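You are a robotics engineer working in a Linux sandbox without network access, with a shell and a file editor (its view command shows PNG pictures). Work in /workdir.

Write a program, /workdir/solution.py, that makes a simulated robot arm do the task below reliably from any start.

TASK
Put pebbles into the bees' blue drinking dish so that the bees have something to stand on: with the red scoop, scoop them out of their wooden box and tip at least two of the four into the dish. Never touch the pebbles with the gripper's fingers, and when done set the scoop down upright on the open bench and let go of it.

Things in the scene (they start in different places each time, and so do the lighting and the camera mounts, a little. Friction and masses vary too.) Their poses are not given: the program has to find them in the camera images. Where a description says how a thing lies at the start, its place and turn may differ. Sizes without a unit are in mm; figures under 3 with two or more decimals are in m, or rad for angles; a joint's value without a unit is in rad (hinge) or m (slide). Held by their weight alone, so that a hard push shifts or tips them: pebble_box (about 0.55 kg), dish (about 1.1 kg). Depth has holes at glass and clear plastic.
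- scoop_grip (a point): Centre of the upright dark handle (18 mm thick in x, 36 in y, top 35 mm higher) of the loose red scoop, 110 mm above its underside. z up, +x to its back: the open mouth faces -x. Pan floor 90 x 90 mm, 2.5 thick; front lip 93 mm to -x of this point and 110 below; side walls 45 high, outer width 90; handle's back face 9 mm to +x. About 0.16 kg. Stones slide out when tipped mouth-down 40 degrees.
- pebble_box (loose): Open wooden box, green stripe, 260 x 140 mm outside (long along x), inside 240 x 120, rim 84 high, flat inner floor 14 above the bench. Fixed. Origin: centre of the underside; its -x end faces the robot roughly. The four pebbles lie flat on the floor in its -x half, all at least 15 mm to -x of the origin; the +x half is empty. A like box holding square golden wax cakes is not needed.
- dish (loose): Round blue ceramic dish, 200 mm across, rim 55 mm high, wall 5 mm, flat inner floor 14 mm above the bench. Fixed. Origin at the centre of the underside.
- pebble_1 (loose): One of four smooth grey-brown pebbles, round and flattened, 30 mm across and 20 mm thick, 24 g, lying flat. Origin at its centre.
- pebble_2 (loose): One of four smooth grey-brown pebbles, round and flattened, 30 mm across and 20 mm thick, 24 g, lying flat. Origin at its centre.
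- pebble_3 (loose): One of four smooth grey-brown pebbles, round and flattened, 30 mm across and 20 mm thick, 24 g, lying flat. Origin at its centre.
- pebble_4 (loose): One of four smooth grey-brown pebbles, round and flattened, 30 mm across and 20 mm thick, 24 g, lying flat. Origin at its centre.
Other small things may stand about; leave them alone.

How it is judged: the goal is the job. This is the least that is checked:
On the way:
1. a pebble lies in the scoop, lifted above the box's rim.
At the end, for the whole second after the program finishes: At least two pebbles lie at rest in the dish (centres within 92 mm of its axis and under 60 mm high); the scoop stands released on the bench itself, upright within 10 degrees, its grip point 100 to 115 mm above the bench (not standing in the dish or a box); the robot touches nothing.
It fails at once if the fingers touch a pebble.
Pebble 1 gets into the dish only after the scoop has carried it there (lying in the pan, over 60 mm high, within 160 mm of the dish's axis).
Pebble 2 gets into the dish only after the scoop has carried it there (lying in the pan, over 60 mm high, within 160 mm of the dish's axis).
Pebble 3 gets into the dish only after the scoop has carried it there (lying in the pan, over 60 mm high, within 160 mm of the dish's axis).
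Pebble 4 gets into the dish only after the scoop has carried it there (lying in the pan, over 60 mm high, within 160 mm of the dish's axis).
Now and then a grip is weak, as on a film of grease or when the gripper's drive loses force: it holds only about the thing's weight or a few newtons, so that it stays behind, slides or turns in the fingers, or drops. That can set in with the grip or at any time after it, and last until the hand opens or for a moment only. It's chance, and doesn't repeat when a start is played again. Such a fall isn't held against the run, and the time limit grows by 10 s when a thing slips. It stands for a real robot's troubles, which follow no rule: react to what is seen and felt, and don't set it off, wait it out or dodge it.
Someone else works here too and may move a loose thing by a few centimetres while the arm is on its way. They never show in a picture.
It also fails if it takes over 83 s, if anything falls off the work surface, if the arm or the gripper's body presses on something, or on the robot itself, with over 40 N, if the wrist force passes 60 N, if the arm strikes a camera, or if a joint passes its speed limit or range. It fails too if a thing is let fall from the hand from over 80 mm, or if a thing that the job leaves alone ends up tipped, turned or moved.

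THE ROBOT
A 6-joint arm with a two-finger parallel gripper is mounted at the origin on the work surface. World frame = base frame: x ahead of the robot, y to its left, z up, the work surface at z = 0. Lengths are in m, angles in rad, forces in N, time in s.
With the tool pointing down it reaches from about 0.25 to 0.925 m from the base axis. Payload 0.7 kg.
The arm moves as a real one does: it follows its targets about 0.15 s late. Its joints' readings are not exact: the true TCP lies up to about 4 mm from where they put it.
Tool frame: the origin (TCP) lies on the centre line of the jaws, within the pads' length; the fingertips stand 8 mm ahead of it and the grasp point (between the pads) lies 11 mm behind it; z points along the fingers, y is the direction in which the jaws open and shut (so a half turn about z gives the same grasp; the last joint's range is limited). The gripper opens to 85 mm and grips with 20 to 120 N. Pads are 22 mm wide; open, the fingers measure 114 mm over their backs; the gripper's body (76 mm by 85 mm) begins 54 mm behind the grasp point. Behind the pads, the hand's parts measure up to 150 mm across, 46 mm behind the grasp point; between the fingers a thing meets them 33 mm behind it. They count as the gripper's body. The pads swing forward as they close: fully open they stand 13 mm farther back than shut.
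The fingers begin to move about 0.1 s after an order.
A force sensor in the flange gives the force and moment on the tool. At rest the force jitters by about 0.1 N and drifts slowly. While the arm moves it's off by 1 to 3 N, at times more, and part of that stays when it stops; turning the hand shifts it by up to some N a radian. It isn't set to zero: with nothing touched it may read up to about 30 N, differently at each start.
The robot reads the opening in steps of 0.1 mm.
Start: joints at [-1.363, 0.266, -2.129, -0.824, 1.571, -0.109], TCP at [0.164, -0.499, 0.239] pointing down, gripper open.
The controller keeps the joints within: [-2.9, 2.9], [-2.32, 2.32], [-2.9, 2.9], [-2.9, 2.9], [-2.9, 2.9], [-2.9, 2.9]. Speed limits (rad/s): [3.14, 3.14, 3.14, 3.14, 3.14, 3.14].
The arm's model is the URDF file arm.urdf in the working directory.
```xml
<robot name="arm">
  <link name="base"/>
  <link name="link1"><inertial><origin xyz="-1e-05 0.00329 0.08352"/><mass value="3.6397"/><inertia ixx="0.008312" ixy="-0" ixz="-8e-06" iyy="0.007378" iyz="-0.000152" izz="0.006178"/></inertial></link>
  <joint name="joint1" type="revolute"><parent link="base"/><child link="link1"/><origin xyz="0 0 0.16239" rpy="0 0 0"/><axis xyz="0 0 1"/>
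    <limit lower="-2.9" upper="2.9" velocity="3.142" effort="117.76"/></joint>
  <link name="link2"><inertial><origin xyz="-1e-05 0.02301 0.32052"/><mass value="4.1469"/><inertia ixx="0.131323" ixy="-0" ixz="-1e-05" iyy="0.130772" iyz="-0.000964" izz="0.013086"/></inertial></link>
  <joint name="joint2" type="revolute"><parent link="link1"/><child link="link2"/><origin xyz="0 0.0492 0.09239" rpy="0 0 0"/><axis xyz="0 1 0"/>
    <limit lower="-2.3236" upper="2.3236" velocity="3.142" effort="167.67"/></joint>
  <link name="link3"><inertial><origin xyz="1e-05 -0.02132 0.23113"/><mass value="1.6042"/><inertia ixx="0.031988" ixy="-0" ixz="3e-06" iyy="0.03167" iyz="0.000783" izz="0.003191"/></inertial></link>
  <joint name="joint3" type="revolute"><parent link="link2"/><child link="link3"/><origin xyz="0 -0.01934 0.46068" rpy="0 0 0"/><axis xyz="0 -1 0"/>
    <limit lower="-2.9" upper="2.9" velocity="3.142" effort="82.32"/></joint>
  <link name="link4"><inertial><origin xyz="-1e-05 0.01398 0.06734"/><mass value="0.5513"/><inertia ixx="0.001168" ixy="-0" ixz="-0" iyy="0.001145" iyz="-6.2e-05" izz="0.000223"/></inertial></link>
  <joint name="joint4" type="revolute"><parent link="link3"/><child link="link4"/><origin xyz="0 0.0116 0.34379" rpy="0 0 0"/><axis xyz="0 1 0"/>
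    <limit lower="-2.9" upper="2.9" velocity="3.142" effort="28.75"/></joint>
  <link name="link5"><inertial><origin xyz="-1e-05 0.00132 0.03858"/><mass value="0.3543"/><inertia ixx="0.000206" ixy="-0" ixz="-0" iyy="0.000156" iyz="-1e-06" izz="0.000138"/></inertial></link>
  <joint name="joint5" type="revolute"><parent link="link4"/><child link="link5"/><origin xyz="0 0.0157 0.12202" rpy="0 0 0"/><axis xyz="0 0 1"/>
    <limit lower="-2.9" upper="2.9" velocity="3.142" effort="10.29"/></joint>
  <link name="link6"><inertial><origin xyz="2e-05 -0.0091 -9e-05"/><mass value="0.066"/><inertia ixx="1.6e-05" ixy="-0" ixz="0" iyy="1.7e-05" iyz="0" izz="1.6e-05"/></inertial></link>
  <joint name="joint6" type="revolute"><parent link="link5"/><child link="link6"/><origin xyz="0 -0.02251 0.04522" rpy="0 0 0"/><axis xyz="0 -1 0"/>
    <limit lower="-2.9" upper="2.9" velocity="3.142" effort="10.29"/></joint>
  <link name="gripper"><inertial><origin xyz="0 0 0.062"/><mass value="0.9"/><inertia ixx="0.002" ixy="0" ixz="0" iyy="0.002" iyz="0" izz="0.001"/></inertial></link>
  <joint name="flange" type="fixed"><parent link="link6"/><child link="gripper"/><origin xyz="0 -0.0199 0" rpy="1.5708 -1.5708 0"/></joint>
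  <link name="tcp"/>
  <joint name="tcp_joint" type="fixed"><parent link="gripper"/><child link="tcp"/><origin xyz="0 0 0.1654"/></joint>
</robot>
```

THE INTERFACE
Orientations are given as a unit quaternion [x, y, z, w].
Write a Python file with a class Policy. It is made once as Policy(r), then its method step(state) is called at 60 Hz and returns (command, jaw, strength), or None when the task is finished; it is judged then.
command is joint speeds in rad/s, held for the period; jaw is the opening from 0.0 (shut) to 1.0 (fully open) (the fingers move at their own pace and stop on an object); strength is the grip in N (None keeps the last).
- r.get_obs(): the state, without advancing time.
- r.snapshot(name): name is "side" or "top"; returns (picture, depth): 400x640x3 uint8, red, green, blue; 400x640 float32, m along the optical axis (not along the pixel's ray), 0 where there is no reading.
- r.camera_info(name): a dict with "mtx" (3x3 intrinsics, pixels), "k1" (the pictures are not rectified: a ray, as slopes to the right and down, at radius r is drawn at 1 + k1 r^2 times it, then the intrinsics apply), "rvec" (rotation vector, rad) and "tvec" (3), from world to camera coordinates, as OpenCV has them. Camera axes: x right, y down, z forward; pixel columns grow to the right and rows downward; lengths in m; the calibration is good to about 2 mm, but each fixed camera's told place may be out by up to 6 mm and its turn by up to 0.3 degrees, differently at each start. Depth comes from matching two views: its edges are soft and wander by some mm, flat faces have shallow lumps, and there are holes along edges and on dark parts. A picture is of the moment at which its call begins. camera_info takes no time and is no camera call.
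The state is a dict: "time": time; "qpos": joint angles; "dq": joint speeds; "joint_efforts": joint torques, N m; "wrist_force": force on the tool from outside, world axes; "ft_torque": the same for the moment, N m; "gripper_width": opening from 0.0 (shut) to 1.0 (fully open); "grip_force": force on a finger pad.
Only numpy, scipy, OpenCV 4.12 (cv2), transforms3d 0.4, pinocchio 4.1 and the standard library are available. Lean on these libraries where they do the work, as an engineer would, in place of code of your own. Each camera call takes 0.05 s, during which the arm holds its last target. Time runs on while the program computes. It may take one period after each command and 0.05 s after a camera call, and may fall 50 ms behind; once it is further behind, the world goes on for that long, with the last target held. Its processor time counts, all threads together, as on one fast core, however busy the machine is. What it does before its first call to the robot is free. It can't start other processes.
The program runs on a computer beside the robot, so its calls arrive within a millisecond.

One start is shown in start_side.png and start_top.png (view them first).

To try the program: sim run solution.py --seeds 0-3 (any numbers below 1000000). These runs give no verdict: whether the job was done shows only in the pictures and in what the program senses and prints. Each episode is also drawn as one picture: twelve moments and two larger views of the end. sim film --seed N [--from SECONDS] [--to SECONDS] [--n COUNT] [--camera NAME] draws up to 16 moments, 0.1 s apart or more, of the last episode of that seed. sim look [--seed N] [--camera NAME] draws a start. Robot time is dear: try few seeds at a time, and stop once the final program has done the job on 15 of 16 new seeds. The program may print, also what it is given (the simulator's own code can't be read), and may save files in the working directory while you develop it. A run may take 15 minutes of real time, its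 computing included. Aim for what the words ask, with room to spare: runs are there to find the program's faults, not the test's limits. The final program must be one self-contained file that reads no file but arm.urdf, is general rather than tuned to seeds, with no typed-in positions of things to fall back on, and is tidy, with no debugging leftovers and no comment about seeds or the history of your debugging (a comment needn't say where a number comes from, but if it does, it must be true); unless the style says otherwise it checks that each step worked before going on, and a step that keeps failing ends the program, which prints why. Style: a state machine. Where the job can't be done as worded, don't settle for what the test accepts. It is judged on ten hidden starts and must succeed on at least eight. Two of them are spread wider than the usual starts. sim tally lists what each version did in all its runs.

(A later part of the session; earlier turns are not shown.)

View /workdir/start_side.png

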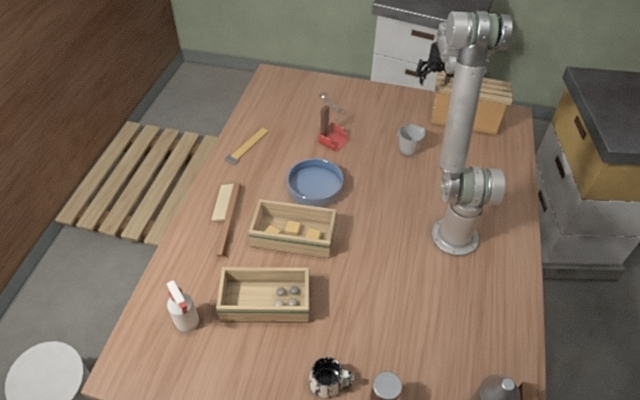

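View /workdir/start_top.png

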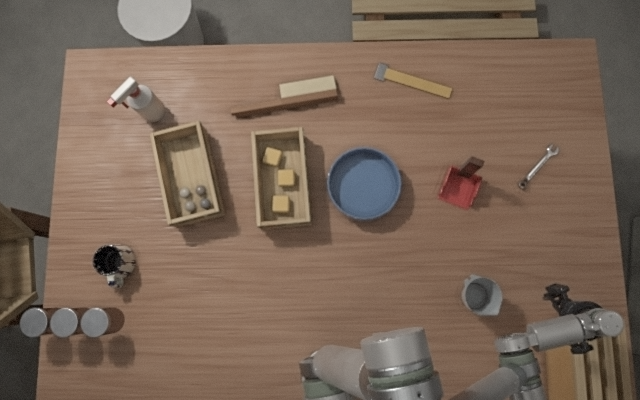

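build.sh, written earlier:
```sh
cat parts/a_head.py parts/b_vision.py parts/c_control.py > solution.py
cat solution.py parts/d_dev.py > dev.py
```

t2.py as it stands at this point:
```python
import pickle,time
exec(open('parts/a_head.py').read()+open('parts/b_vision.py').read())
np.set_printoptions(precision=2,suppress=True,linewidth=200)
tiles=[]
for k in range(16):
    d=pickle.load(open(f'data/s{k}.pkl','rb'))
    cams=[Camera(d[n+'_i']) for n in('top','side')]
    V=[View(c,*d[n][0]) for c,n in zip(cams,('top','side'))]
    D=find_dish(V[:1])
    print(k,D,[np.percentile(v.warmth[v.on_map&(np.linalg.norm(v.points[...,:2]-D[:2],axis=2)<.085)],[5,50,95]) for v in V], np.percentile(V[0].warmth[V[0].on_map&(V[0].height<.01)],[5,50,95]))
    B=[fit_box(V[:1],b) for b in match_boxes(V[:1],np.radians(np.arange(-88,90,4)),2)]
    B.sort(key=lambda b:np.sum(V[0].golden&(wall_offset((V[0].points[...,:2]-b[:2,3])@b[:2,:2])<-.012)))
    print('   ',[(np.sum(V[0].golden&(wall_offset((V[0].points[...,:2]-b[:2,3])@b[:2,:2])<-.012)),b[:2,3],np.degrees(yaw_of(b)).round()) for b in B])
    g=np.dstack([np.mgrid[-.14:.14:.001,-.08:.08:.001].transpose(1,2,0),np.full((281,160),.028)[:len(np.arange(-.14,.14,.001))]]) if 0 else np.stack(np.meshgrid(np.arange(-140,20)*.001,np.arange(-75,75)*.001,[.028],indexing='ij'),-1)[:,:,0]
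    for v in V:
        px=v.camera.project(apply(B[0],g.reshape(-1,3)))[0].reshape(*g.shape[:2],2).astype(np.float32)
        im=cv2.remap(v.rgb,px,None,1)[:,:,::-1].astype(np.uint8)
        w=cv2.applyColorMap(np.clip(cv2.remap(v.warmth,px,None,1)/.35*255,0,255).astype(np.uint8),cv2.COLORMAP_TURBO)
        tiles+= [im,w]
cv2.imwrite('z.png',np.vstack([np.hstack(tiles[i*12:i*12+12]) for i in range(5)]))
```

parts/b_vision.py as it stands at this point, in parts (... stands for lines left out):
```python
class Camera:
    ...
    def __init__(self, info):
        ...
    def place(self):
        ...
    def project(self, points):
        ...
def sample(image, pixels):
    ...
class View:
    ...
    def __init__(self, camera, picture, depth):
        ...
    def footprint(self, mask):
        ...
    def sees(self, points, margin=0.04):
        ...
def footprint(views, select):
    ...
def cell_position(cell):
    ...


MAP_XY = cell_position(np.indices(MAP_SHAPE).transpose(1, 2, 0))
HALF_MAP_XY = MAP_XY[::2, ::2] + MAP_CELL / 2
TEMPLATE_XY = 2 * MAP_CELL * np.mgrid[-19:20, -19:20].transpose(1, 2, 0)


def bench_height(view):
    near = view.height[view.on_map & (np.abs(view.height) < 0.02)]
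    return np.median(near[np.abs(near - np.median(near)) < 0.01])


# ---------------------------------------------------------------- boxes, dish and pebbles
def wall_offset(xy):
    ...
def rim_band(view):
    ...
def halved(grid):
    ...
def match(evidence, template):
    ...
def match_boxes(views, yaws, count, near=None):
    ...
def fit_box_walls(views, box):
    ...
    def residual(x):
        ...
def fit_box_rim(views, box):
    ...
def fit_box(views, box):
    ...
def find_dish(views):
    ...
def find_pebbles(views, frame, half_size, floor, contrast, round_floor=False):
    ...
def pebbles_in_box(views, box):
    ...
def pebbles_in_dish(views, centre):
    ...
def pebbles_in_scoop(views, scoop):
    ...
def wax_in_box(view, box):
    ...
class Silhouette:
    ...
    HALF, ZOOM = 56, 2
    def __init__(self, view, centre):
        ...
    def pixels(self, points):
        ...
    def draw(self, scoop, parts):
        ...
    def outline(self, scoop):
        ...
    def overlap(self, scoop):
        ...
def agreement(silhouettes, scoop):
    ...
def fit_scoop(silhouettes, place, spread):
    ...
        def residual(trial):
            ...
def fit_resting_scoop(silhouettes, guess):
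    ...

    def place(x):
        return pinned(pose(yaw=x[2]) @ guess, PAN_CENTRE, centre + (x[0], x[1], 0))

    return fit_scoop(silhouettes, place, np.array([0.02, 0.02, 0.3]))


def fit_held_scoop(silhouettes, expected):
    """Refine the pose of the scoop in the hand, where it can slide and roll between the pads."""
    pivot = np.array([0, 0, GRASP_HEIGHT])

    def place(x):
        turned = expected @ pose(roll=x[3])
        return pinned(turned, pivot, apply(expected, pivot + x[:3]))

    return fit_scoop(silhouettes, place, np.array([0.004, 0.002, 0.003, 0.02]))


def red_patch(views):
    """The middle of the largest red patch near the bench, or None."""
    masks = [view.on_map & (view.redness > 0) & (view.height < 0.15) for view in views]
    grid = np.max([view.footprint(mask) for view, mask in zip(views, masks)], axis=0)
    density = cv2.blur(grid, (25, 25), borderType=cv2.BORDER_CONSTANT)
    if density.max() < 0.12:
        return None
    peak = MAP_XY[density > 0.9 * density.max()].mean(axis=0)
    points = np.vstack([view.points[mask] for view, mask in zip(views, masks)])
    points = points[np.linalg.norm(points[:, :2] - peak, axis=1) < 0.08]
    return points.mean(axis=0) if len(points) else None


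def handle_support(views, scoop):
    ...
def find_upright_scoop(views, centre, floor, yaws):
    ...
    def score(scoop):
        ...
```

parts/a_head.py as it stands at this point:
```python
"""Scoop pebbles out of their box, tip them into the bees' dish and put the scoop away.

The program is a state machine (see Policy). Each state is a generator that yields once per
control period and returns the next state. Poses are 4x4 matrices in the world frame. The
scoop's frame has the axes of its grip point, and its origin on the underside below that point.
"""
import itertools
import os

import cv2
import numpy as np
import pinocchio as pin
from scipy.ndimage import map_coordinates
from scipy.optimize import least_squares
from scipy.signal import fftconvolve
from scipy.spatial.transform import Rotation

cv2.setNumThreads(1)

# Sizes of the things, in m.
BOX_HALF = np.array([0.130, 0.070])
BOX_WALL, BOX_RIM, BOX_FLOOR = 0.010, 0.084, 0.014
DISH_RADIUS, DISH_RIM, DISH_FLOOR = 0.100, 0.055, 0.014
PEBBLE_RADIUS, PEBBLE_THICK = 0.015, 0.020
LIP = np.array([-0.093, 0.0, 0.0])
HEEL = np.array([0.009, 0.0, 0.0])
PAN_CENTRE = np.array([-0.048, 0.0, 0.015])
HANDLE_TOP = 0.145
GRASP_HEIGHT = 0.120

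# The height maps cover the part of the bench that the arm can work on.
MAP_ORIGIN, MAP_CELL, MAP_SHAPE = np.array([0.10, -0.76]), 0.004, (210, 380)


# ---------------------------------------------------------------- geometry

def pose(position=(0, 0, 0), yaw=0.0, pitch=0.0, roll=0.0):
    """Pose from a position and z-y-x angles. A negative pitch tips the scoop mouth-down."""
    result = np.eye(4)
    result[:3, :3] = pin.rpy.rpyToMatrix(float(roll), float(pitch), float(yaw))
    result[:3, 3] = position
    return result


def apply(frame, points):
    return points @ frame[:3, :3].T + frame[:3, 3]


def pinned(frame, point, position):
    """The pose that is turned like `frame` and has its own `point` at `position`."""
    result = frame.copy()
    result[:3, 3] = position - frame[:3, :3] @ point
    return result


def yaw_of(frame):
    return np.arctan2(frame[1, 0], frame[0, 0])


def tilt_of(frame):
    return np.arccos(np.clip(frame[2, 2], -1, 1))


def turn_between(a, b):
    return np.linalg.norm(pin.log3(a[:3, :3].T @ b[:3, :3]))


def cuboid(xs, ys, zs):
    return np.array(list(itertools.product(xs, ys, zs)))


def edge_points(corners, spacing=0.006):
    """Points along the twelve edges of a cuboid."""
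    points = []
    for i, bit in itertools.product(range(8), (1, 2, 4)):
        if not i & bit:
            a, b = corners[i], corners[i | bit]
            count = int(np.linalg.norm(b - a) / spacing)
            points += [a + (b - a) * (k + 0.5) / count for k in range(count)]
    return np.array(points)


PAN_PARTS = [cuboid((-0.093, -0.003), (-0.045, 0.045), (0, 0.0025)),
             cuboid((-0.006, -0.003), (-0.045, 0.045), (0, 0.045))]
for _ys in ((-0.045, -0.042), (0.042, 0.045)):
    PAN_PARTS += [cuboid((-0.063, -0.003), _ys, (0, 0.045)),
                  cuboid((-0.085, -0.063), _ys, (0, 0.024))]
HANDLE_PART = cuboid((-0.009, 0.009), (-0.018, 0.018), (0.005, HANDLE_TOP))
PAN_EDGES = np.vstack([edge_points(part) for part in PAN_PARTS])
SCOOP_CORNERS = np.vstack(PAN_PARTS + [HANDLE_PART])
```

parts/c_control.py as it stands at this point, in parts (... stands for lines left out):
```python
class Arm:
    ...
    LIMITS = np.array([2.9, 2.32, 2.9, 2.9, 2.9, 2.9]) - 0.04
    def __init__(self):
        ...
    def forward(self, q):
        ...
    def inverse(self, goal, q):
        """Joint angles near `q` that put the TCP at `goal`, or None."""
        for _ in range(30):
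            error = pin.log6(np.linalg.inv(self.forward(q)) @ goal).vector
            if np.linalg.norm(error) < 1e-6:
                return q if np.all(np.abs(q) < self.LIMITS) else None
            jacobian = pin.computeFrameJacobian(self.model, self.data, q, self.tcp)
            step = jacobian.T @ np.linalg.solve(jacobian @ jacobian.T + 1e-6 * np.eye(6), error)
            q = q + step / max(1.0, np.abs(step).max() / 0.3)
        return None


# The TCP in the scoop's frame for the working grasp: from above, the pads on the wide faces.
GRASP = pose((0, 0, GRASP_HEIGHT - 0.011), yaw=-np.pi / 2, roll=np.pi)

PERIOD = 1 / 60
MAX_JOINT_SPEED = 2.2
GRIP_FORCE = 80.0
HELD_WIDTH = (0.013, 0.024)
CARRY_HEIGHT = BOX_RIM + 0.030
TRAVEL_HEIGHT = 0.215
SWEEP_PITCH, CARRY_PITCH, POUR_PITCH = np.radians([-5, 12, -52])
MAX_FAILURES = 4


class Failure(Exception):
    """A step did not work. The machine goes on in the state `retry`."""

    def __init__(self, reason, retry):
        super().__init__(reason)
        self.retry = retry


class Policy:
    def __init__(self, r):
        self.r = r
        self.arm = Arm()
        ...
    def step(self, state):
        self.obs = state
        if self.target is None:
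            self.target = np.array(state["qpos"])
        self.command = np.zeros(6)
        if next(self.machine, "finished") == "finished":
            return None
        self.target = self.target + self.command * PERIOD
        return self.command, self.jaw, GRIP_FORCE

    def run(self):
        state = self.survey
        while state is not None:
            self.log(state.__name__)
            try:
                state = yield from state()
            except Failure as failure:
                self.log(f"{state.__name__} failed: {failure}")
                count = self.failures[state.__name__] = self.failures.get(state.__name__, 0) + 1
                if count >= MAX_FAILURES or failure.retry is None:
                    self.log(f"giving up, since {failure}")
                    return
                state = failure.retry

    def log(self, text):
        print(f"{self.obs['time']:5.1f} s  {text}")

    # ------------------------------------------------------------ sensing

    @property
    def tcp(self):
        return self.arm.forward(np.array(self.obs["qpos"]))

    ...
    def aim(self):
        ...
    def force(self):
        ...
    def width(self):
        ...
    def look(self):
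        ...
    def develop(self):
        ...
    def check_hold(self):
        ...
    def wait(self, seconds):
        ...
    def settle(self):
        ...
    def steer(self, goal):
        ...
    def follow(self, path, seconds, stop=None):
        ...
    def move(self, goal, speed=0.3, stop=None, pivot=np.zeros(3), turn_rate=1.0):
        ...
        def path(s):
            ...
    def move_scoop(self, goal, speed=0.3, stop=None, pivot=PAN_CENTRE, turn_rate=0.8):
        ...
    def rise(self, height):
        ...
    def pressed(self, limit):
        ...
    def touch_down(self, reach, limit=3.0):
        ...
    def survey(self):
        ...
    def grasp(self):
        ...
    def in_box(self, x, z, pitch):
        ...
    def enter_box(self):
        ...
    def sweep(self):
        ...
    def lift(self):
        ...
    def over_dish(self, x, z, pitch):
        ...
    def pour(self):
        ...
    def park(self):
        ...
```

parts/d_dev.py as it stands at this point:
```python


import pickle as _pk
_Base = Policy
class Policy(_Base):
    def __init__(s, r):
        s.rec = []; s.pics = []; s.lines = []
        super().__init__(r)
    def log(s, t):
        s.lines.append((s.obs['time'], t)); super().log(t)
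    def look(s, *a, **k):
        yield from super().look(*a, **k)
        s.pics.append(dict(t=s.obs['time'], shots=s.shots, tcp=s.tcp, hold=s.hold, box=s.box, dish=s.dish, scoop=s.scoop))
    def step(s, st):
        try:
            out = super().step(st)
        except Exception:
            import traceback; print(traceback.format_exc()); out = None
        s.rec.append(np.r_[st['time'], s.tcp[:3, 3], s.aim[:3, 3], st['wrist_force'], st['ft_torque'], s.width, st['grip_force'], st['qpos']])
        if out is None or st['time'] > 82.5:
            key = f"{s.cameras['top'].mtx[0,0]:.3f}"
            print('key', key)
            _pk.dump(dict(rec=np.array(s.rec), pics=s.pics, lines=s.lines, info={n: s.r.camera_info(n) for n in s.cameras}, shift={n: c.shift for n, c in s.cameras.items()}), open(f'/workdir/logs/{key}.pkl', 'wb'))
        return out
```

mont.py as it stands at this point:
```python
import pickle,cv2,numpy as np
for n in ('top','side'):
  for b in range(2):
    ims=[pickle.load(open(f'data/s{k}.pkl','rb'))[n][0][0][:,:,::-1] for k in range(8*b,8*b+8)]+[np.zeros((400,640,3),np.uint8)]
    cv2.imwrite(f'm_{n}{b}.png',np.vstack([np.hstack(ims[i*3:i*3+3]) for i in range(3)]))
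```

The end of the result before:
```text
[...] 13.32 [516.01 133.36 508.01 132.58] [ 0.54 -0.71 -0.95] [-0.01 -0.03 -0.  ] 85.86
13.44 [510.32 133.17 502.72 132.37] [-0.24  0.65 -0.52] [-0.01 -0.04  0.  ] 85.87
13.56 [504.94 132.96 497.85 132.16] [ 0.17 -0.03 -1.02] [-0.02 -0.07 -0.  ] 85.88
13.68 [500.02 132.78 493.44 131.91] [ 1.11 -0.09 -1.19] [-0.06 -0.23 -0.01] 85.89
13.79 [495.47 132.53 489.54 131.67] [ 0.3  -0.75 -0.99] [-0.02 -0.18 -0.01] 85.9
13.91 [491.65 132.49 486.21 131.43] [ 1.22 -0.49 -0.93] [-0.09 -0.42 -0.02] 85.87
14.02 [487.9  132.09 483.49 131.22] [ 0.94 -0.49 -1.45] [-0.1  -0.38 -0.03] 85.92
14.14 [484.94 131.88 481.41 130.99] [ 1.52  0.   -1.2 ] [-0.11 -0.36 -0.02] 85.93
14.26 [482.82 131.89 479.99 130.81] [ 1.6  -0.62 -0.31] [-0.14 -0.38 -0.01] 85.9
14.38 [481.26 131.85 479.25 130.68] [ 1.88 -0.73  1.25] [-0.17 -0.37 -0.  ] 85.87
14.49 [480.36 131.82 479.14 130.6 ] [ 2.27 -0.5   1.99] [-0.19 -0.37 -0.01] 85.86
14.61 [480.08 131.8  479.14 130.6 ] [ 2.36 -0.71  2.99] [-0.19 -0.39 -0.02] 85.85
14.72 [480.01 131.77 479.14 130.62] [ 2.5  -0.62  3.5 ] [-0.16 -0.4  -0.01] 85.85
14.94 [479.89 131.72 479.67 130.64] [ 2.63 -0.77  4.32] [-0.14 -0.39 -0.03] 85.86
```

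```bash
cd /workdir; python - <<'E'
s=open('parts/b_vision.py').read()
a=s.index("def fit_held_scoop"); b=s.index("def red_patch")
s=s[:a]+'''def fit_held_scoop(views, expected):
    """The scoop's pose in the hand, where it can slide and roll between the pads, and its score."""
    silhouettes = [Silhouette(view, apply(expected, PAN_CENTRE)) for view in views]
    pivot = np.array([0, 0, GRASP_HEIGHT])

    def fit(start, spread):
        def place(x):
            x = x + start
            return pinned(expected @ pose(roll=x[3]), pivot, apply(expected, pivot + x[:3]))

        scoop = fit_scoop(silhouettes, place, np.array(spread))
        return scoop, agreement(silhouettes, scoop)

    scoop, score = fit(np.zeros(4), (0.004, 0.002, 0.003, 0.015))
    if score > 0.7 and pan_distance(scoop, expected) < SLIP_DISTANCE:
        return scoop, score
    fits = [fit(np.array([0, 0, -slide, roll]), (0.004, 0.003, 0.015, 0.15))
            for slide, roll in ((0.005, 0), (0.025, 0), (0.01, -0.25), (0.01, 0.25))]
    return max([(scoop, score + 0.03), *fits], key=lambda result: result[1])


def pan_distance(a, b):
    return np.linalg.norm(apply(a, PAN_CENTRE) - apply(b, PAN_CENTRE))


'''+s[b:]
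s=s.replace('''def bench_height(view):''','''def raised_cells(view):
    """Map of the cells with something standing on them."""
    smooth = cv2.medianBlur(np.where(view.depth > 0, view.height, np.float32(0)), 5)
    return view.footprint((smooth > 0.02) & (view.height > 0.012) & (view.height < 0.3)) > 0


def cluttered_cells(view):
    """Map of the cells that do not show bare, level wood."""
    bench = view.on_map & (np.abs(view.height) < 0.02)
    warmth = cv2.blur(view.warmth, (3, 3))
    wooden = (np.abs(warmth - np.median(warmth[bench])) < 0.11) & ~view.golden
    bare = cv2.morphologyEx(view.footprint(bench & wooden), cv2.MORPH_CLOSE, np.ones((2, 2)))
    return raised_cells(view) | (cv2.morphologyEx(1 - bare, cv2.MORPH_OPEN, np.ones((2, 2))) > 0)


def under_scoop(scoop, margin):
    """Map of the cells within `margin` of the scoop, seen from above."""
    cells = (apply(scoop, SCOOP_CORNERS)[:, :2] - MAP_ORIGIN) / MAP_CELL
    grid = np.ones(MAP_SHAPE, np.uint8)
    cv2.fillConvexPoly(grid, cv2.convexHull(np.rint(cells[:, ::-1]).astype(np.int32)), 0)
    return cv2.distanceTransform(grid, cv2.DIST_L2, 5) * MAP_CELL < margin


def bench_height(view):''')
open('parts/b_vision.py','w').write(s)
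s=open('parts/a_head.py').read()
s=s.replace("GRASP_HEIGHT = 0.120\n","""
# The pads hold the handle this high. A pan further than SLIP_DISTANCE from its place has slipped.
GRASP_HEIGHT, SLIP_DISTANCE = 0.120, 0.008
""").replace("from scipy.spatial.transform import Rotation\n","")
open('parts/a_head.py','w').write(s)

s=open('parts/c_control.py').read()
s=s[:s.index("# The TCP in the scoop's frame")]+'''# ---------------------------------------------------------------- the state machine

PERIOD = 1 / 60
MAX_JOINT_SPEED = 2.2
GRIP_FORCE = 80.0
HELD_WIDTH = (0.013, 0.024)
CARRY_HEIGHT = BOX_RIM + 0.030
TRAVEL_HEIGHT = 0.215
SWEEP_PITCH, CARRY_PITCH, POUR_PITCH = np.radians([-5, 12, -52])
PEBBLES_WANTED = 2
MAX_FAILURES = 4
LAST_SCOOP_TIME = 58.0

# The TCP in the scoop's frame: from above, the pads on the handle's wide faces, either way round.
GRASPS = [pose((0, 0, GRASP_HEIGHT - 0.011), yaw, roll=np.pi) for yaw in (-np.pi / 2, np.pi / 2)]


def raised(frame, height):
    return pose((0, 0, height)) @ frame


def bearing(position):
    return np.arctan2(position[1], position[0])


class Failure(Exception):
    """A step did not work. The machine goes on in the state `retry`, or ends if there is none."""

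    def __init__(self, reason, retry=None):
        super().__init__(reason)
        self.retry = retry


class Policy:
    """survey -> grasp -> enter_box -> sweep -> lift -> pour -> count -> put_down -> finish.

    A scoop that slips is put down, or let go of, then found again and grasped anew.
    """

    def __init__(self, r):
        self.r = r
        self.arm = Arm()
        self.cameras = {name: Camera(r.camera_info(name)) for name in ("top", "side")}
        self.obs = self.shots = self.views = None
        self.target = self.command = None
        self.jaw = 1.0
        self.scoop = self.box = self.dish = self.clutter = None
        self.pebbles = None         # in the box's frame
        self.gripped = None         # the scoop in the TCP's frame as it was grasped, while held
        self.hold = None            # the same as it was last seen
        self.free_force = self.free_moment = None
        self.delivered = 0
        self.failures = Counter()
        self.machine = self.run()

    def step(self, state):
        self.obs = state
        if self.target is None:
            self.target = np.array(state["qpos"])
        self.command = np.zeros(6)
        if next(self.machine, "finished") == "finished":
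            return None
        self.target = self.target + self.command * PERIOD
        return self.command, self.jaw, GRIP_FORCE

    def run(self):
        state = self.survey
        while state is not None:
            self.log(state.__name__)
            try:
                state = yield from state()
            except Failure as failure:
                self.log(f"{state.__name__} failed: {failure}")
                self.failures[state.__name__] += 1
                if failure.retry is None or self.failures[state.__name__] >= MAX_FAILURES:
                    self.log(f"giving up, because {failure}")
                    return
                state = failure.retry

    def log(self, text):
        print(f"{self.obs['time']:5.1f} s  {text}")

    # ------------------------------------------------------------ sensing

    @property
    def tcp(self):
        return self.arm.forward(np.array(self.obs["qpos"]))

    @property
    def aim(self):
        """The TCP pose that the joint targets stand for."""
        return self.arm.forward(self.target)

    @property
    def force(self):
        return np.array(self.obs["wrist_force"])

    @property
    def moment(self):
        return np.array(self.obs["ft_torque"])

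    @property
    def width(self):
        return 0.085 * self.obs["gripper_width"]

    def look(self):
        yield from self.settle()
        self.shots = {name: self.r.snapshot(name) for name in self.cameras}
        self.develop()
        yield

    def develop(self):
        self.views = [View(self.cameras[name], *shot) for name, shot in self.shots.items()]

    def feel_grip(self):
        if self.gripped is not None and not HELD_WIDTH[0] < self.width < HELD_WIDTH[1]:
            raise Failure("the scoop has left the fingers", self.let_go)

    def see_grip(self, recovery):
        """Check in the last pictures that the scoop is where it was grasped. Returns its pose."""
        expected = self.tcp @ self.gripped
        seen, score = fit_held_scoop(self.views, expected)
        self.debug(f"hold {np.round((apply(np.linalg.inv(expected) @ seen, PAN_CENTRE)-PAN_CENTRE)*1e3,1)} turn {np.degrees(turn_between(seen, expected)):.1f} score {score:.2f} w {self.width:.4f} g {self.obs['grip_force']:.0f}")
        if score < 0.4:
            raise Failure("the scoop is not to be seen in the hand", recovery)
        if pan_distance(seen, expected) > SLIP_DISTANCE or turn_between(seen, expected) > 0.07:
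            self.hold = np.linalg.inv(self.tcp) @ seen
            raise Failure("the scoop has slipped in the fingers", recovery)
        seen = pinned(expected, PAN_CENTRE, apply(seen, PAN_CENTRE))
        self.hold = np.linalg.inv(self.tcp) @ seen
        return seen

    def see_box(self):
        """Update the box's pose from the last pictures. Returns how far it has moved."""
        yaws = yaw_of(self.box) + np.radians(np.arange(-24, 25, 4))
        matches = match_boxes(self.views, yaws, 1, near=self.box)
        if not matches:
            return 0.0
        old, self.box = self.box, fit_box(self.views, matches[0])
        return np.linalg.norm(self.box[:3, 3] - old[:3, 3]) + 0.1 * turn_between(self.box, old)

    def see_dish(self):
        """Update the dish's place from the last pictures. Returns how far it has moved."""
        old, new = self.dish, find_dish(self.views)
        self.dish = old if new is None else new
        return np.linalg.norm(self.dish - old)

    def see_scoop(self, yaws):
        """The loose scoop's pose in the last pictures, or None if it is not seen to stand."""
        centre = red_patch(self.views)
        if centre is None:
            return None
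        scoop, score = find_upright_scoop(self.views, centre, self.floor_at(centre), yaws)
        self.debug(f"scoop {scoop[:3,3].round(4)} {np.degrees(yaw_of(scoop)):.1f} score {score:.2f}")
        return scoop if score > 0.6 else None

    def see_scoop_again(self):
        return self.see_scoop(yaw_of(self.scoop) + np.radians([-25, 0, 25]))

    def floor_at(self, position):
        if wall_offset(apply(np.linalg.inv(self.box), position)[:2]) < 0:
            return BOX_FLOOR
        return DISH_FLOOR if np.linalg.norm((position - self.dish)[:2]) < DISH_RADIUS else 0.0

    def open_place(self):
        """A nearby pose for the scoop on the open bench, from which the arm does not hide the dish."""
        held = self.tcp @ self.hold
        taken = raised_cells(self.views[0]) & ~under_scoop(held, 0.05)
        taken |= wall_offset((MAP_XY - self.box[:2, 3]) @ self.box[:2, :2]) < BOX_WALL
        taken |= np.linalg.norm(MAP_XY - self.dish[:2], axis=2) < DISH_RADIUS
        free = np.pad(~(taken | self.clutter), 1).astype(np.uint8)
        room = cv2.distanceTransform(free, cv2.DIST_L2, 5)[1:-1, 1:-1] * MAP_CELL
        radius = np.linalg.norm(MAP_XY, axis=2)
        apart = np.abs(np.arctan2(MAP_XY[..., 1], MAP_XY[..., 0]) - bearing(self.dish))
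        way = np.linalg.norm(MAP_XY - apply(held, PAN_CENTRE)[:2], axis=2)
        merit = np.minimum(room, 0.105) - 0.08 * way - 0.1 * np.maximum(0.4 - apart, 0)
        merit[(room < 0.085) | (radius < 0.34) | (radius > 0.70) | (MAP_XY[..., 0] < 0.25)] = -1
        if merit.max() <= -1:
            raise Failure("there is no room for the scoop on the bench")
        centre = MAP_XY[np.unravel_index(merit.argmax(), MAP_SHAPE)]
        return pinned(pose(yaw=bearing(centre) / 2), np.array([-0.035, 0, 0]), np.append(centre, 0))

    # ------------------------------------------------------------ motion

    def wait(self, seconds):
        for _ in range(round(seconds / PERIOD)):
            self.feel_grip()
            yield

    def settle(self):
        for _ in range(40):
            if np.abs(self.obs["dq"]).max() < 0.015:
                return
            yield

    def steer(self, goal):
        """Spend a period, or more if the joints' speed asks for it, on reaching a nearby pose."""
        self.feel_grip()
        q = self.arm.inverse(goal, self.target)
        if q is None:
            raise Failure("the way leads out of the arm's reach")
        periods = max(1, int(np.ceil(np.abs(q - self.target).max() / (MAX_JOINT_SPEED * PERIOD))))
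        speeds = (q - self.target) / (periods * PERIOD)
        for _ in range(periods):
            self.command = speeds
            yield

    def move(self, goal, speed=0.3, limit=25.0, pivot=np.zeros(3), turn_rate=1.2):
        """Move the TCP to `goal`, with the tool's point `pivot` on a straight line.

        Stops and returns False if the force on the tool changes by `limit`.
        """
        start, zero = self.aim, self.force
        a, b = apply(start, pivot), apply(goal, pivot)
        distance = np.linalg.norm(b - a)
        turn = self.arm.turn_to(goal, self.target)
        seconds = max(distance / speed, turn.size / turn_rate, 2.2 * np.sqrt(distance))
        count = max(2, round(seconds / PERIOD))
        for share in 0.5 - 0.5 * np.cos(np.pi * np.arange(1, count + 1) / count):
            if np.linalg.norm(self.force - zero) > limit:
                yield from self.steer(self.tcp)
                return False
            yield from self.steer(pinned(turn.at(share), pivot, a + share * (b - a)))
        return True

    def move_scoop(self, goal, speed=0.3, limit=12.0, pivot=PAN_CENTRE, turn_rate=0.8):
        return (yield from self.move(goal @ np.linalg.inv(self.hold), speed, limit,
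                                     apply(self.hold, pivot), turn_rate))

    def carry(self, goal, retry, **how):
        """Move the scoop through what should be free space."""
        if not (yield from self.move_scoop(goal, **how)):
            raise Failure("the scoop ran into something", retry)

    def rise(self, height):
        if self.aim[2, 3] < height - 0.002:
            yield from self.move(raised(self.aim, height - self.aim[2, 3]), 0.2)

    def rise_with_scoop(self, height=CARRY_HEIGHT):
        lowest = apply(self.aim @ self.hold, SCOOP_CORNERS)[:, 2].min()
        yield from self.rise(self.aim[2, 3] + height - lowest)

    def touch_down(self, reach):
        """Sink slowly until the tool is pushed back. Returns whether that happened."""
        yield from self.settle()
        start, forces, moments = self.aim, [self.force], [self.moment]
        for depth in np.arange(0, reach, 0.010 * PERIOD):
            self.free_force, self.free_moment = np.median(forces, axis=0), np.median(moments, axis=0)
            if self.force[2] - self.free_force[2] > 3.0:
                yield from self.steer(raised(self.aim, self.tcp[2, 3] - self.aim[2, 3] - 0.001))
                return True
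            forces.append(self.force)
            moments.append(self.moment)
            yield from self.steer(raised(start, -depth))
        return False

    def open_hand(self):
        self.gripped = self.hold = None
        self.jaw = 1.0
        for _ in range(90):
            if self.width > 0.08:
                return
            yield

    def close_hand(self):
        self.jaw = 0.0
        for _ in range(72):
            if self.obs["grip_force"] > 0.5 * GRIP_FORCE or self.width < 0.005:
                break
            yield
        yield from self.wait(0.25)

    def in_box(self, x, y, z, pitch=SWEEP_PITCH):
        """The scoop's pose with its lip at a point in the box's frame."""
        return pinned(self.box @ pose(pitch=pitch), LIP, apply(self.box, np.array([x, y, z])))

    def over_dish(self, yaw, x, z, pitch):
        """The scoop's pose with its lip `x` short of the dish's centre, at height `z`."""
        frame = pose(self.dish, yaw)
        return pinned(frame @ pose(pitch=pitch), LIP, apply(frame, np.array([x, 0, z])))

    def wrist_turn(self, scoop, grasp):
        """How far the last joint is from the middle of its range with the scoop at a pose."""
        return abs(self.arm.last_joint(scoop @ grasp))

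    # ------------------------------------------------------------ states

    def survey(self):
        """Bring the two cameras into line with the bench and each other, and find the things."""
        yield from self.look()
        for view in self.views:
            view.camera.shift[2] -= bench_height(view)
        self.develop()
        boxes = match_boxes(self.views[:1], np.radians(np.arange(-88, 90, 4)), 2)
        if not boxes:
            raise Failure("no box is to be seen", self.survey)
        gap = np.mean([(fit_box(self.views[1:], box) - fit_box(self.views[:1], box))[:3, 3]
                       for box in boxes], axis=0)
        self.cameras["top"].shift += gap / 2
        self.cameras["side"].shift -= gap / 2
        self.develop()

        self.box = fit_box(self.views, min(boxes, key=lambda box: wax_in_box(self.views[0], box)))
        if self.box[:2, 0] @ self.box[:2, 3] < 0:
            self.box = self.box @ pose(yaw=np.pi)
        self.pebbles = pebbles_in_box(self.views, self.box)
        if len(self.pebbles) == 0:
            raise Failure("no pebbles are to be seen", self.survey)
        self.dish = find_dish(self.views)
        if self.dish is None:
            raise Failure("the dish is not to be seen", self.survey)
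        self.scoop = self.see_scoop(np.radians(np.arange(0, 360, 20)))
        if self.scoop is None:
            raise Failure("the scoop is not to be seen", self.survey)
        self.clutter = cluttered_cells(self.views[0]) & ~under_scoop(self.scoop, 0.022)
        self.debug(f"box {self.box[:2,3].round(3)} {np.degrees(yaw_of(self.box)):.0f} dish {self.dish.round(3)} pebbles {(self.pebbles[:,:2]*1e3).round().tolist()}")
        return self.grasp

    def grasp(self):
        """Take the scoop by its handle, following it if it is moved, and lift it."""
        grasp = min(GRASPS, key=lambda grasp: max(self.wrist_turn(self.scoop, grasp),
                                                  self.wrist_turn(self.box, grasp)))
        yield from self.rise(TRAVEL_HEIGHT)
        for height, speed, tolerance in ((0.085, 0.4, np.inf), (0.0, 0.1, 0.007)):
            if height == 0:
                yield from self.move(raised(self.scoop, 0.07) @ grasp)
            if not (yield from self.move(raised(self.scoop, height) @ grasp, speed, limit=12)):
                raise Failure("the fingers ran into something", self.find_scoop)
            yield from self.look()
            seen = self.see_scoop_again()
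            if seen is None:
                raise Failure("the scoop is out of sight", self.find_scoop)
            moved, self.scoop = pan_distance(seen, self.scoop), seen
            if moved > tolerance:
                raise Failure("the scoop has been moved", self.grasp)

        yield from self.close_hand()
        # The jaws centre the handle between them; along the pads it stays where it stood.
        offset = apply(np.linalg.inv(self.scoop), self.tcp[:3, 3]) - grasp[:3, 3]
        self.gripped = self.hold = np.linalg.inv(pose((0, *offset[1:])) @ grasp)
        self.feel_grip()
        for height in (0.035, CARRY_HEIGHT):
            yield from self.rise_with_scoop(height)
            yield from self.look()
            seen = self.see_grip(self.lower)
        if self.delivered >= PEBBLES_WANTED:
            return self.count
        return self.pour if len(pebbles_in_scoop(self.views, seen)) else self.enter_box

    def entry(self):
        """Where in the box the lip should come down: behind the pebbles and in line with most."""
        behind = self.pebbles[:, 0].max() + PEBBLE_RADIUS
        lanes = np.arange(-11, 12) * 0.001
        beside = np.abs(self.pebbles[:, 1] - lanes[:, None])
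        caught = np.sum(np.exp(-(beside / 0.040) ** 4), axis=1)
        return np.clip((behind + 0.018) / 2, -0.004, 0.009), lanes[caught.argmax()]

    def enter_box(self):
        """Lower the scoop into the box's empty half until its lip rests on the floor."""
        x, y = self.entry()
        yield from self.rise_with_scoop()
        for _ in range(3):
            yield from self.carry(self.in_box(x, y, CARRY_HEIGHT), self.enter_box)
            yield from self.look()
            moved = self.see_box()
            self.debug(f"box moved {moved*1e3:.1f}")
            self.see_grip(self.put_down)
            if moved < 0.008:
                break
        yield from self.carry(self.in_box(x, y, BOX_RIM + 0.012), self.enter_box, speed=0.08)
        yield from self.carry(self.in_box(x, y, BOX_FLOOR + 0.010), self.enter_box,
                              speed=0.07, limit=7)
        if not (yield from self.touch_down(0.022)):
            raise Failure("the scoop did not meet the box's floor", self.enter_box)
        self.debug(f"touch {apply(np.linalg.inv(self.box) @ self.tcp @ self.hold, LIP).round(4)}")
        return self.sweep

    def sweep(self):
        """Slide the lip along the floor to the end wall, which backs the pebbles onto the pan."""
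        start, forward, sideways = self.aim, -self.box[:3, 0], self.box[:3, 1]
        lip = apply(np.linalg.inv(self.box) @ start @ self.hold, LIP)
        stroke = lip[0] + BOX_HALF[0] - BOX_WALL + 0.003
        travel = speed = drift = excess = dragged = 0.0
        while travel < stroke and dragged < 0.006:
            speed = min(speed + 0.04 * PERIOD, 0.03)
            travel += speed * PERIOD
            # The height yields to the floor's push like a spring whose rest point creeps.
            excess += 0.25 * (self.force[2] - self.free_force[2] - 3.5 - excess)
            drift = np.clip(drift + 0.00015 * excess * PERIOD, -0.004, 0.004)
            # Drag and floor pressure cancel in the moment, but a push on the end wall shows.
            pushing = (self.moment - self.free_moment) @ sideways < -0.3
            dragged = dragged + speed * PERIOD if pushing and stroke - travel < 0.035 else 0.0
            if np.linalg.norm(self.force - self.free_force) > 30:
                raise Failure("the scoop has jammed in the box", self.enter_box)
            yield from self.steer(pose(travel * forward + (0, 0, drift + 0.00015 * excess)) @ start)
        self.debug(f"left {stroke-travel:.4f}")
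        return self.lift

    def lift(self):
        """Tip the scoop back so that it keeps the pebbles, raise it and count them."""
        yield from self.look()
        self.debug(f"box moved {self.see_box()*1e3:.1f}")
        self.see_grip(self.let_go)
        scoop = self.aim @ self.hold
        heel = apply(scoop, HEEL) + 0.003 * self.box[:3, 0]
        heel[2] = apply(scoop, LIP)[2] + 0.005
        tipped = pinned(pose(yaw=yaw_of(scoop), pitch=CARRY_PITCH), HEEL, heel)
        yield from self.move_scoop(tipped, limit=25, pivot=HEEL, turn_rate=0.35)
        for height in (0.05, CARRY_HEIGHT):
            yield from self.move_scoop(pose(0.02 * self.box[:3, 0] + (0, 0, height - heel[2]))
                                       @ tipped, 0.1, limit=25)
            yield from self.look()
            seen = self.see_grip(self.lower)
        load = len(pebbles_in_scoop(self.views, seen))
        self.log(f"{load} pebbles seen in the scoop")
        if load + self.delivered >= PEBBLES_WANTED or (load and self.failures["lift"]):
            return self.pour
        raise Failure("too few pebbles came up", self.count)

    def pour(self):
        """Tip the scoop low over the dish, sideways so that the wrist keeps clear of the base."""
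        yield from self.rise_with_scoop()
        yaw, hover = bearing(self.dish), CARRY_HEIGHT + 0.022
        for _ in range(3):
            yield from self.carry(self.over_dish(yaw, -0.03, hover, CARRY_PITCH), self.pour)
            yield from self.look()
            moved = self.see_dish()
            self.debug(f"dish moved {moved*1e3:.1f}")
            self.see_grip(self.put_down)
            if moved < 0.015:
                break
        grasp = np.linalg.inv(self.hold)
        yaw = min(yaw + np.radians([-80, 80]),
                  key=lambda side: self.wrist_turn(pose(self.dish, side), grasp))
        yield from self.carry(self.over_dish(yaw, -0.01, 0.085, 0.05), self.pour, turn_rate=1.0)
        for x, z, pitch in ((0.005, 0.042, -0.45), (0.025, 0.040, POUR_PITCH)):
            yield from self.carry(self.over_dish(yaw, x, z, pitch), self.count,
                                  speed=0.1, pivot=LIP, turn_rate=0.45)
        yield from self.wait(0.5)
        yield from self.carry(self.over_dish(yaw, 0, CARRY_HEIGHT, 0), self.count, pivot=LIP)
        return self.count

    def count(self):
        """From above an open place, count the pebbles in the dish and see what is left to do."""
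        yield from self.rise_with_scoop()
        self.scoop = self.open_place()
        yield from self.carry(raised(self.scoop, CARRY_HEIGHT), self.count)
        yield from self.look()
        self.see_dish()
        self.delivered = len(pebbles_in_dish(self.views, self.dish))
        self.log(f"{self.delivered} pebbles seen in the dish")
        seen = self.see_grip(self.put_down)
        if self.delivered >= PEBBLES_WANTED or self.obs["time"] > LAST_SCOOP_TIME:
            return self.put_down
        self.see_box()
        left = pebbles_in_box(self.views, self.box)
        self.pebbles = left if len(left) else self.pebbles
        load = len(pebbles_in_scoop(self.views, seen))
        return self.pour if load + self.delivered >= PEBBLES_WANTED else self.enter_box

    def put_down(self):
        """Bring the scoop, upright, over an open place on the bench."""
        yield from self.rise_with_scoop()
        self.scoop = self.open_place()
        yield from self.carry(raised(self.scoop, CARRY_HEIGHT), self.put_down)
        return self.lower

    def lower(self):
        """Lower the scoop onto what is below it."""
        scoop = self.aim @ self.hold
        centre = apply(scoop, PAN_CENTRE)
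        floor = self.floor_at(centre)
        centre[2] = min(centre[2], floor + PAN_CENTRE[2] + 0.012)
        level = pinned(pose(yaw=yaw_of(scoop)), PAN_CENTRE, centre)
        if (yield from self.move_scoop(level, 0.08, limit=6)):
            if not (yield from self.touch_down(0.045)):
                self.log("no touch was felt")
        return self.let_go

    def let_go(self):
        """Open the hand and draw it back along the handle."""
        yield from self.wait(0.1 if self.gripped is None else 0)
        yield from self.open_hand()
        yield from self.move(self.aim @ pose((0, 0, -0.06)), 0.15)
        return self.find_scoop

    def find_scoop(self):
        """Swing the arm out of the cameras' way and see how things stand."""
        yield from self.open_hand()
        yield from self.rise(TRAVEL_HEIGHT + 0.03)
        position = self.aim[:3, 3]
        away = bearing(position) + 0.5 * np.sign(bearing(position) - bearing(self.dish) + 1e-6)
        away = np.clip(away, -1.0, 1.0)
        spot = (0.45 * np.cos(away), 0.45 * np.sin(away), 0.33)
        yield from self.move(pose(spot, yaw_of(self.aim) + away - bearing(position), roll=np.pi))
        yield from self.look()
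        self.see_box()
        self.see_dish()
        self.delivered = max(self.delivered, len(pebbles_in_dish(self.views, self.dish)))
        self.scoop = self.see_scoop(np.radians(np.arange(0, 360, 20)))
        if self.scoop is None:
            raise Failure("the scoop does not stand")
        if self.delivered >= PEBBLES_WANTED and self.scoop[2, 3] == 0:
            self.log(f"done: {self.delivered} pebbles are in the dish, the scoop is on the bench")
            return None
        return self.grasp
'''
s=s.replace('''        return None


# ------''','''        return None

    def last_joint(self, tcp):
        """About where the last joint stands with the TCP at a pose that points downwards."""
        return (bearing(tcp[:3, 3]) - yaw_of(tcp) + np.pi) % (2 * np.pi) - np.pi

    def turning(self, q, goal):
        """The angle to `goal`, and the orientations on the way as a function of the share done.

        The turn about the tool's axis goes the way round that the last joint's range allows.
        """
        start = self.forward(q)
        relative = start[:3, :3].T @ goal[:3, :3]
        spin = np.arctan2(relative[1, 0] - relative[0, 1], relative[0, 0] + relative[1, 1])
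        swing = pin.log3(relative @ pose(yaw=-spin)[:3, :3])
        end = q[5] + bearing(goal[:3, 3]) - bearing(start[:3, 3]) + spin
        if abs(end) > np.pi + 0.1:
            spin -= 2 * np.pi * np.sign(end)

        def orientation(share):
            frame = pose(yaw=share * spin)
            frame[:3, :3] = start[:3, :3] @ pin.exp3(share * swing) @ frame[:3, :3]
            return frame

        return np.hypot(spin, np.linalg.norm(swing)), orientation


# ------''',1)
s=s.replace("turn = self.arm.turn_to(goal, self.target)","angle, orientation = self.arm.turning(self.target, goal)").replace("turn.size /","angle /").replace("turn.at(share)","orientation(share)")
s=s.replace("        yield from self.wait(0.1 if self.gripped is None else 0)\n","")
open('parts/c_control.py','w').write(s)
s=open('parts/a_head.py').read()
s=s.replace("import os\n","import os\nfrom collections import Counter\n")
open('parts/a_head.py','w').write(s)
s=open('parts/d_dev.py').read()
s=s.replace("    def look(","    def debug(s, t): s.log('   . ' + t)\n    def look(").replace("st['qpos']])","st['qpos'], s.target])")
open('parts/d_dev.py','w').write(s)
E
sh build.sh
cat > t4.py <<'E'
import pickle
from dev import *
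a=Arm(); q=np.array([-1.363, 0.266, -2.129, -0.824, 1.571, -0.109])
for d in (0,.5,-2):
    q2=q+[0,0,0,0,0,d]; print(q2[5],a.last_joint(a.forward(q2)), a.turning(q,a.forward(q2))[0], yaw_of(np.linalg.inv(a.forward(q))@a.forward(q2)))
T=[]
for k in range(12):
    d=pickle.load(open(f'data/s{k}.pkl','rb'))
    class R:
        def camera_info(s,n): return d[n+'_i']
        def snapshot(s,n): return d[n][0]
    p=Policy(R())
    for i in range(3): p.step(d['st'])
    im=np.dstack([p.clutter*255]*3).astype(np.uint8)
    p.hold=np.linalg.inv(p.tcp)@raised(pose(p.dish),.11)
    sp=p.open_place(); im[under_scoop(sp,.001)]=(0,0,255); im[under_scoop(p.scoop,.001)&~p.clutter,1]=150
    T.append(im[::-1,::-1])
cv2.imwrite('z.png',np.vstack([np.hstack(T[i:i+4]) for i in (0,4,8)]))
E
python t4.py | head -20
```

View /workdir/z.png

```text
-0.109 0.0001978348795752538 3.3280816929891255e-16 -2.7513776199822274e-18
0.391 0.5001976986135439 0.5000000000000692 0.49999999999716177
-2.109 -1.9998037739263972 2.000000000003419 -2.0000000000025526
  0.0 s  survey
  0.0 s     . scoop [ 0.488  -0.0857  0.    ] -2.8 score 0.90
  0.0 s     . box [0.519 0.317] -9 dish [ 0.476 -0.289  0.   ] pebbles [[-88.0, -20.0], [-88.0, 20.0], [-42.0, 28.0], [-46.0, -20.0]]
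  0.0 s  grasp
  0.0 s  survey
  0.0 s     . scoop [ 0.53   -0.2726  0.    ] 12.3 score 0.92
  0.0 s     . box [0.523 0.099] 1 dish [0.427 0.331 0.   ] pebbles [[-84.0, -16.0], [-46.0, 20.0], [-88.0, 20.0], [-44.0, -24.0]]
  0.0 s  grasp
  0.0 s  survey
  0.0 s     . scoop [0.5205 0.1712 0.    ] 15.9 score 0.90
  0.0 s     . box [0.441 0.379] -6 dish [ 0.48  -0.326  0.   ] pebbles [[-86.0, -18.0], [-48.0, 24.0], [-48.0, -14.0], [-88.0, 18.0]]
  0.0 s  grasp
  0.0 s  survey
  0.0 s     . scoop [0.5383 0.0475 0.    ] 4.8 score 0.91
  0.0 s     . box [0.508 0.288] -0 dish [ 0.432 -0.371  0.   ] pebbles [[-86.0, -22.0], [-84.0, 18.0], [-46.0, -24.0], [-46.0, 24.0]]
  0.0 s  grasp
  0.0 s  survey
```

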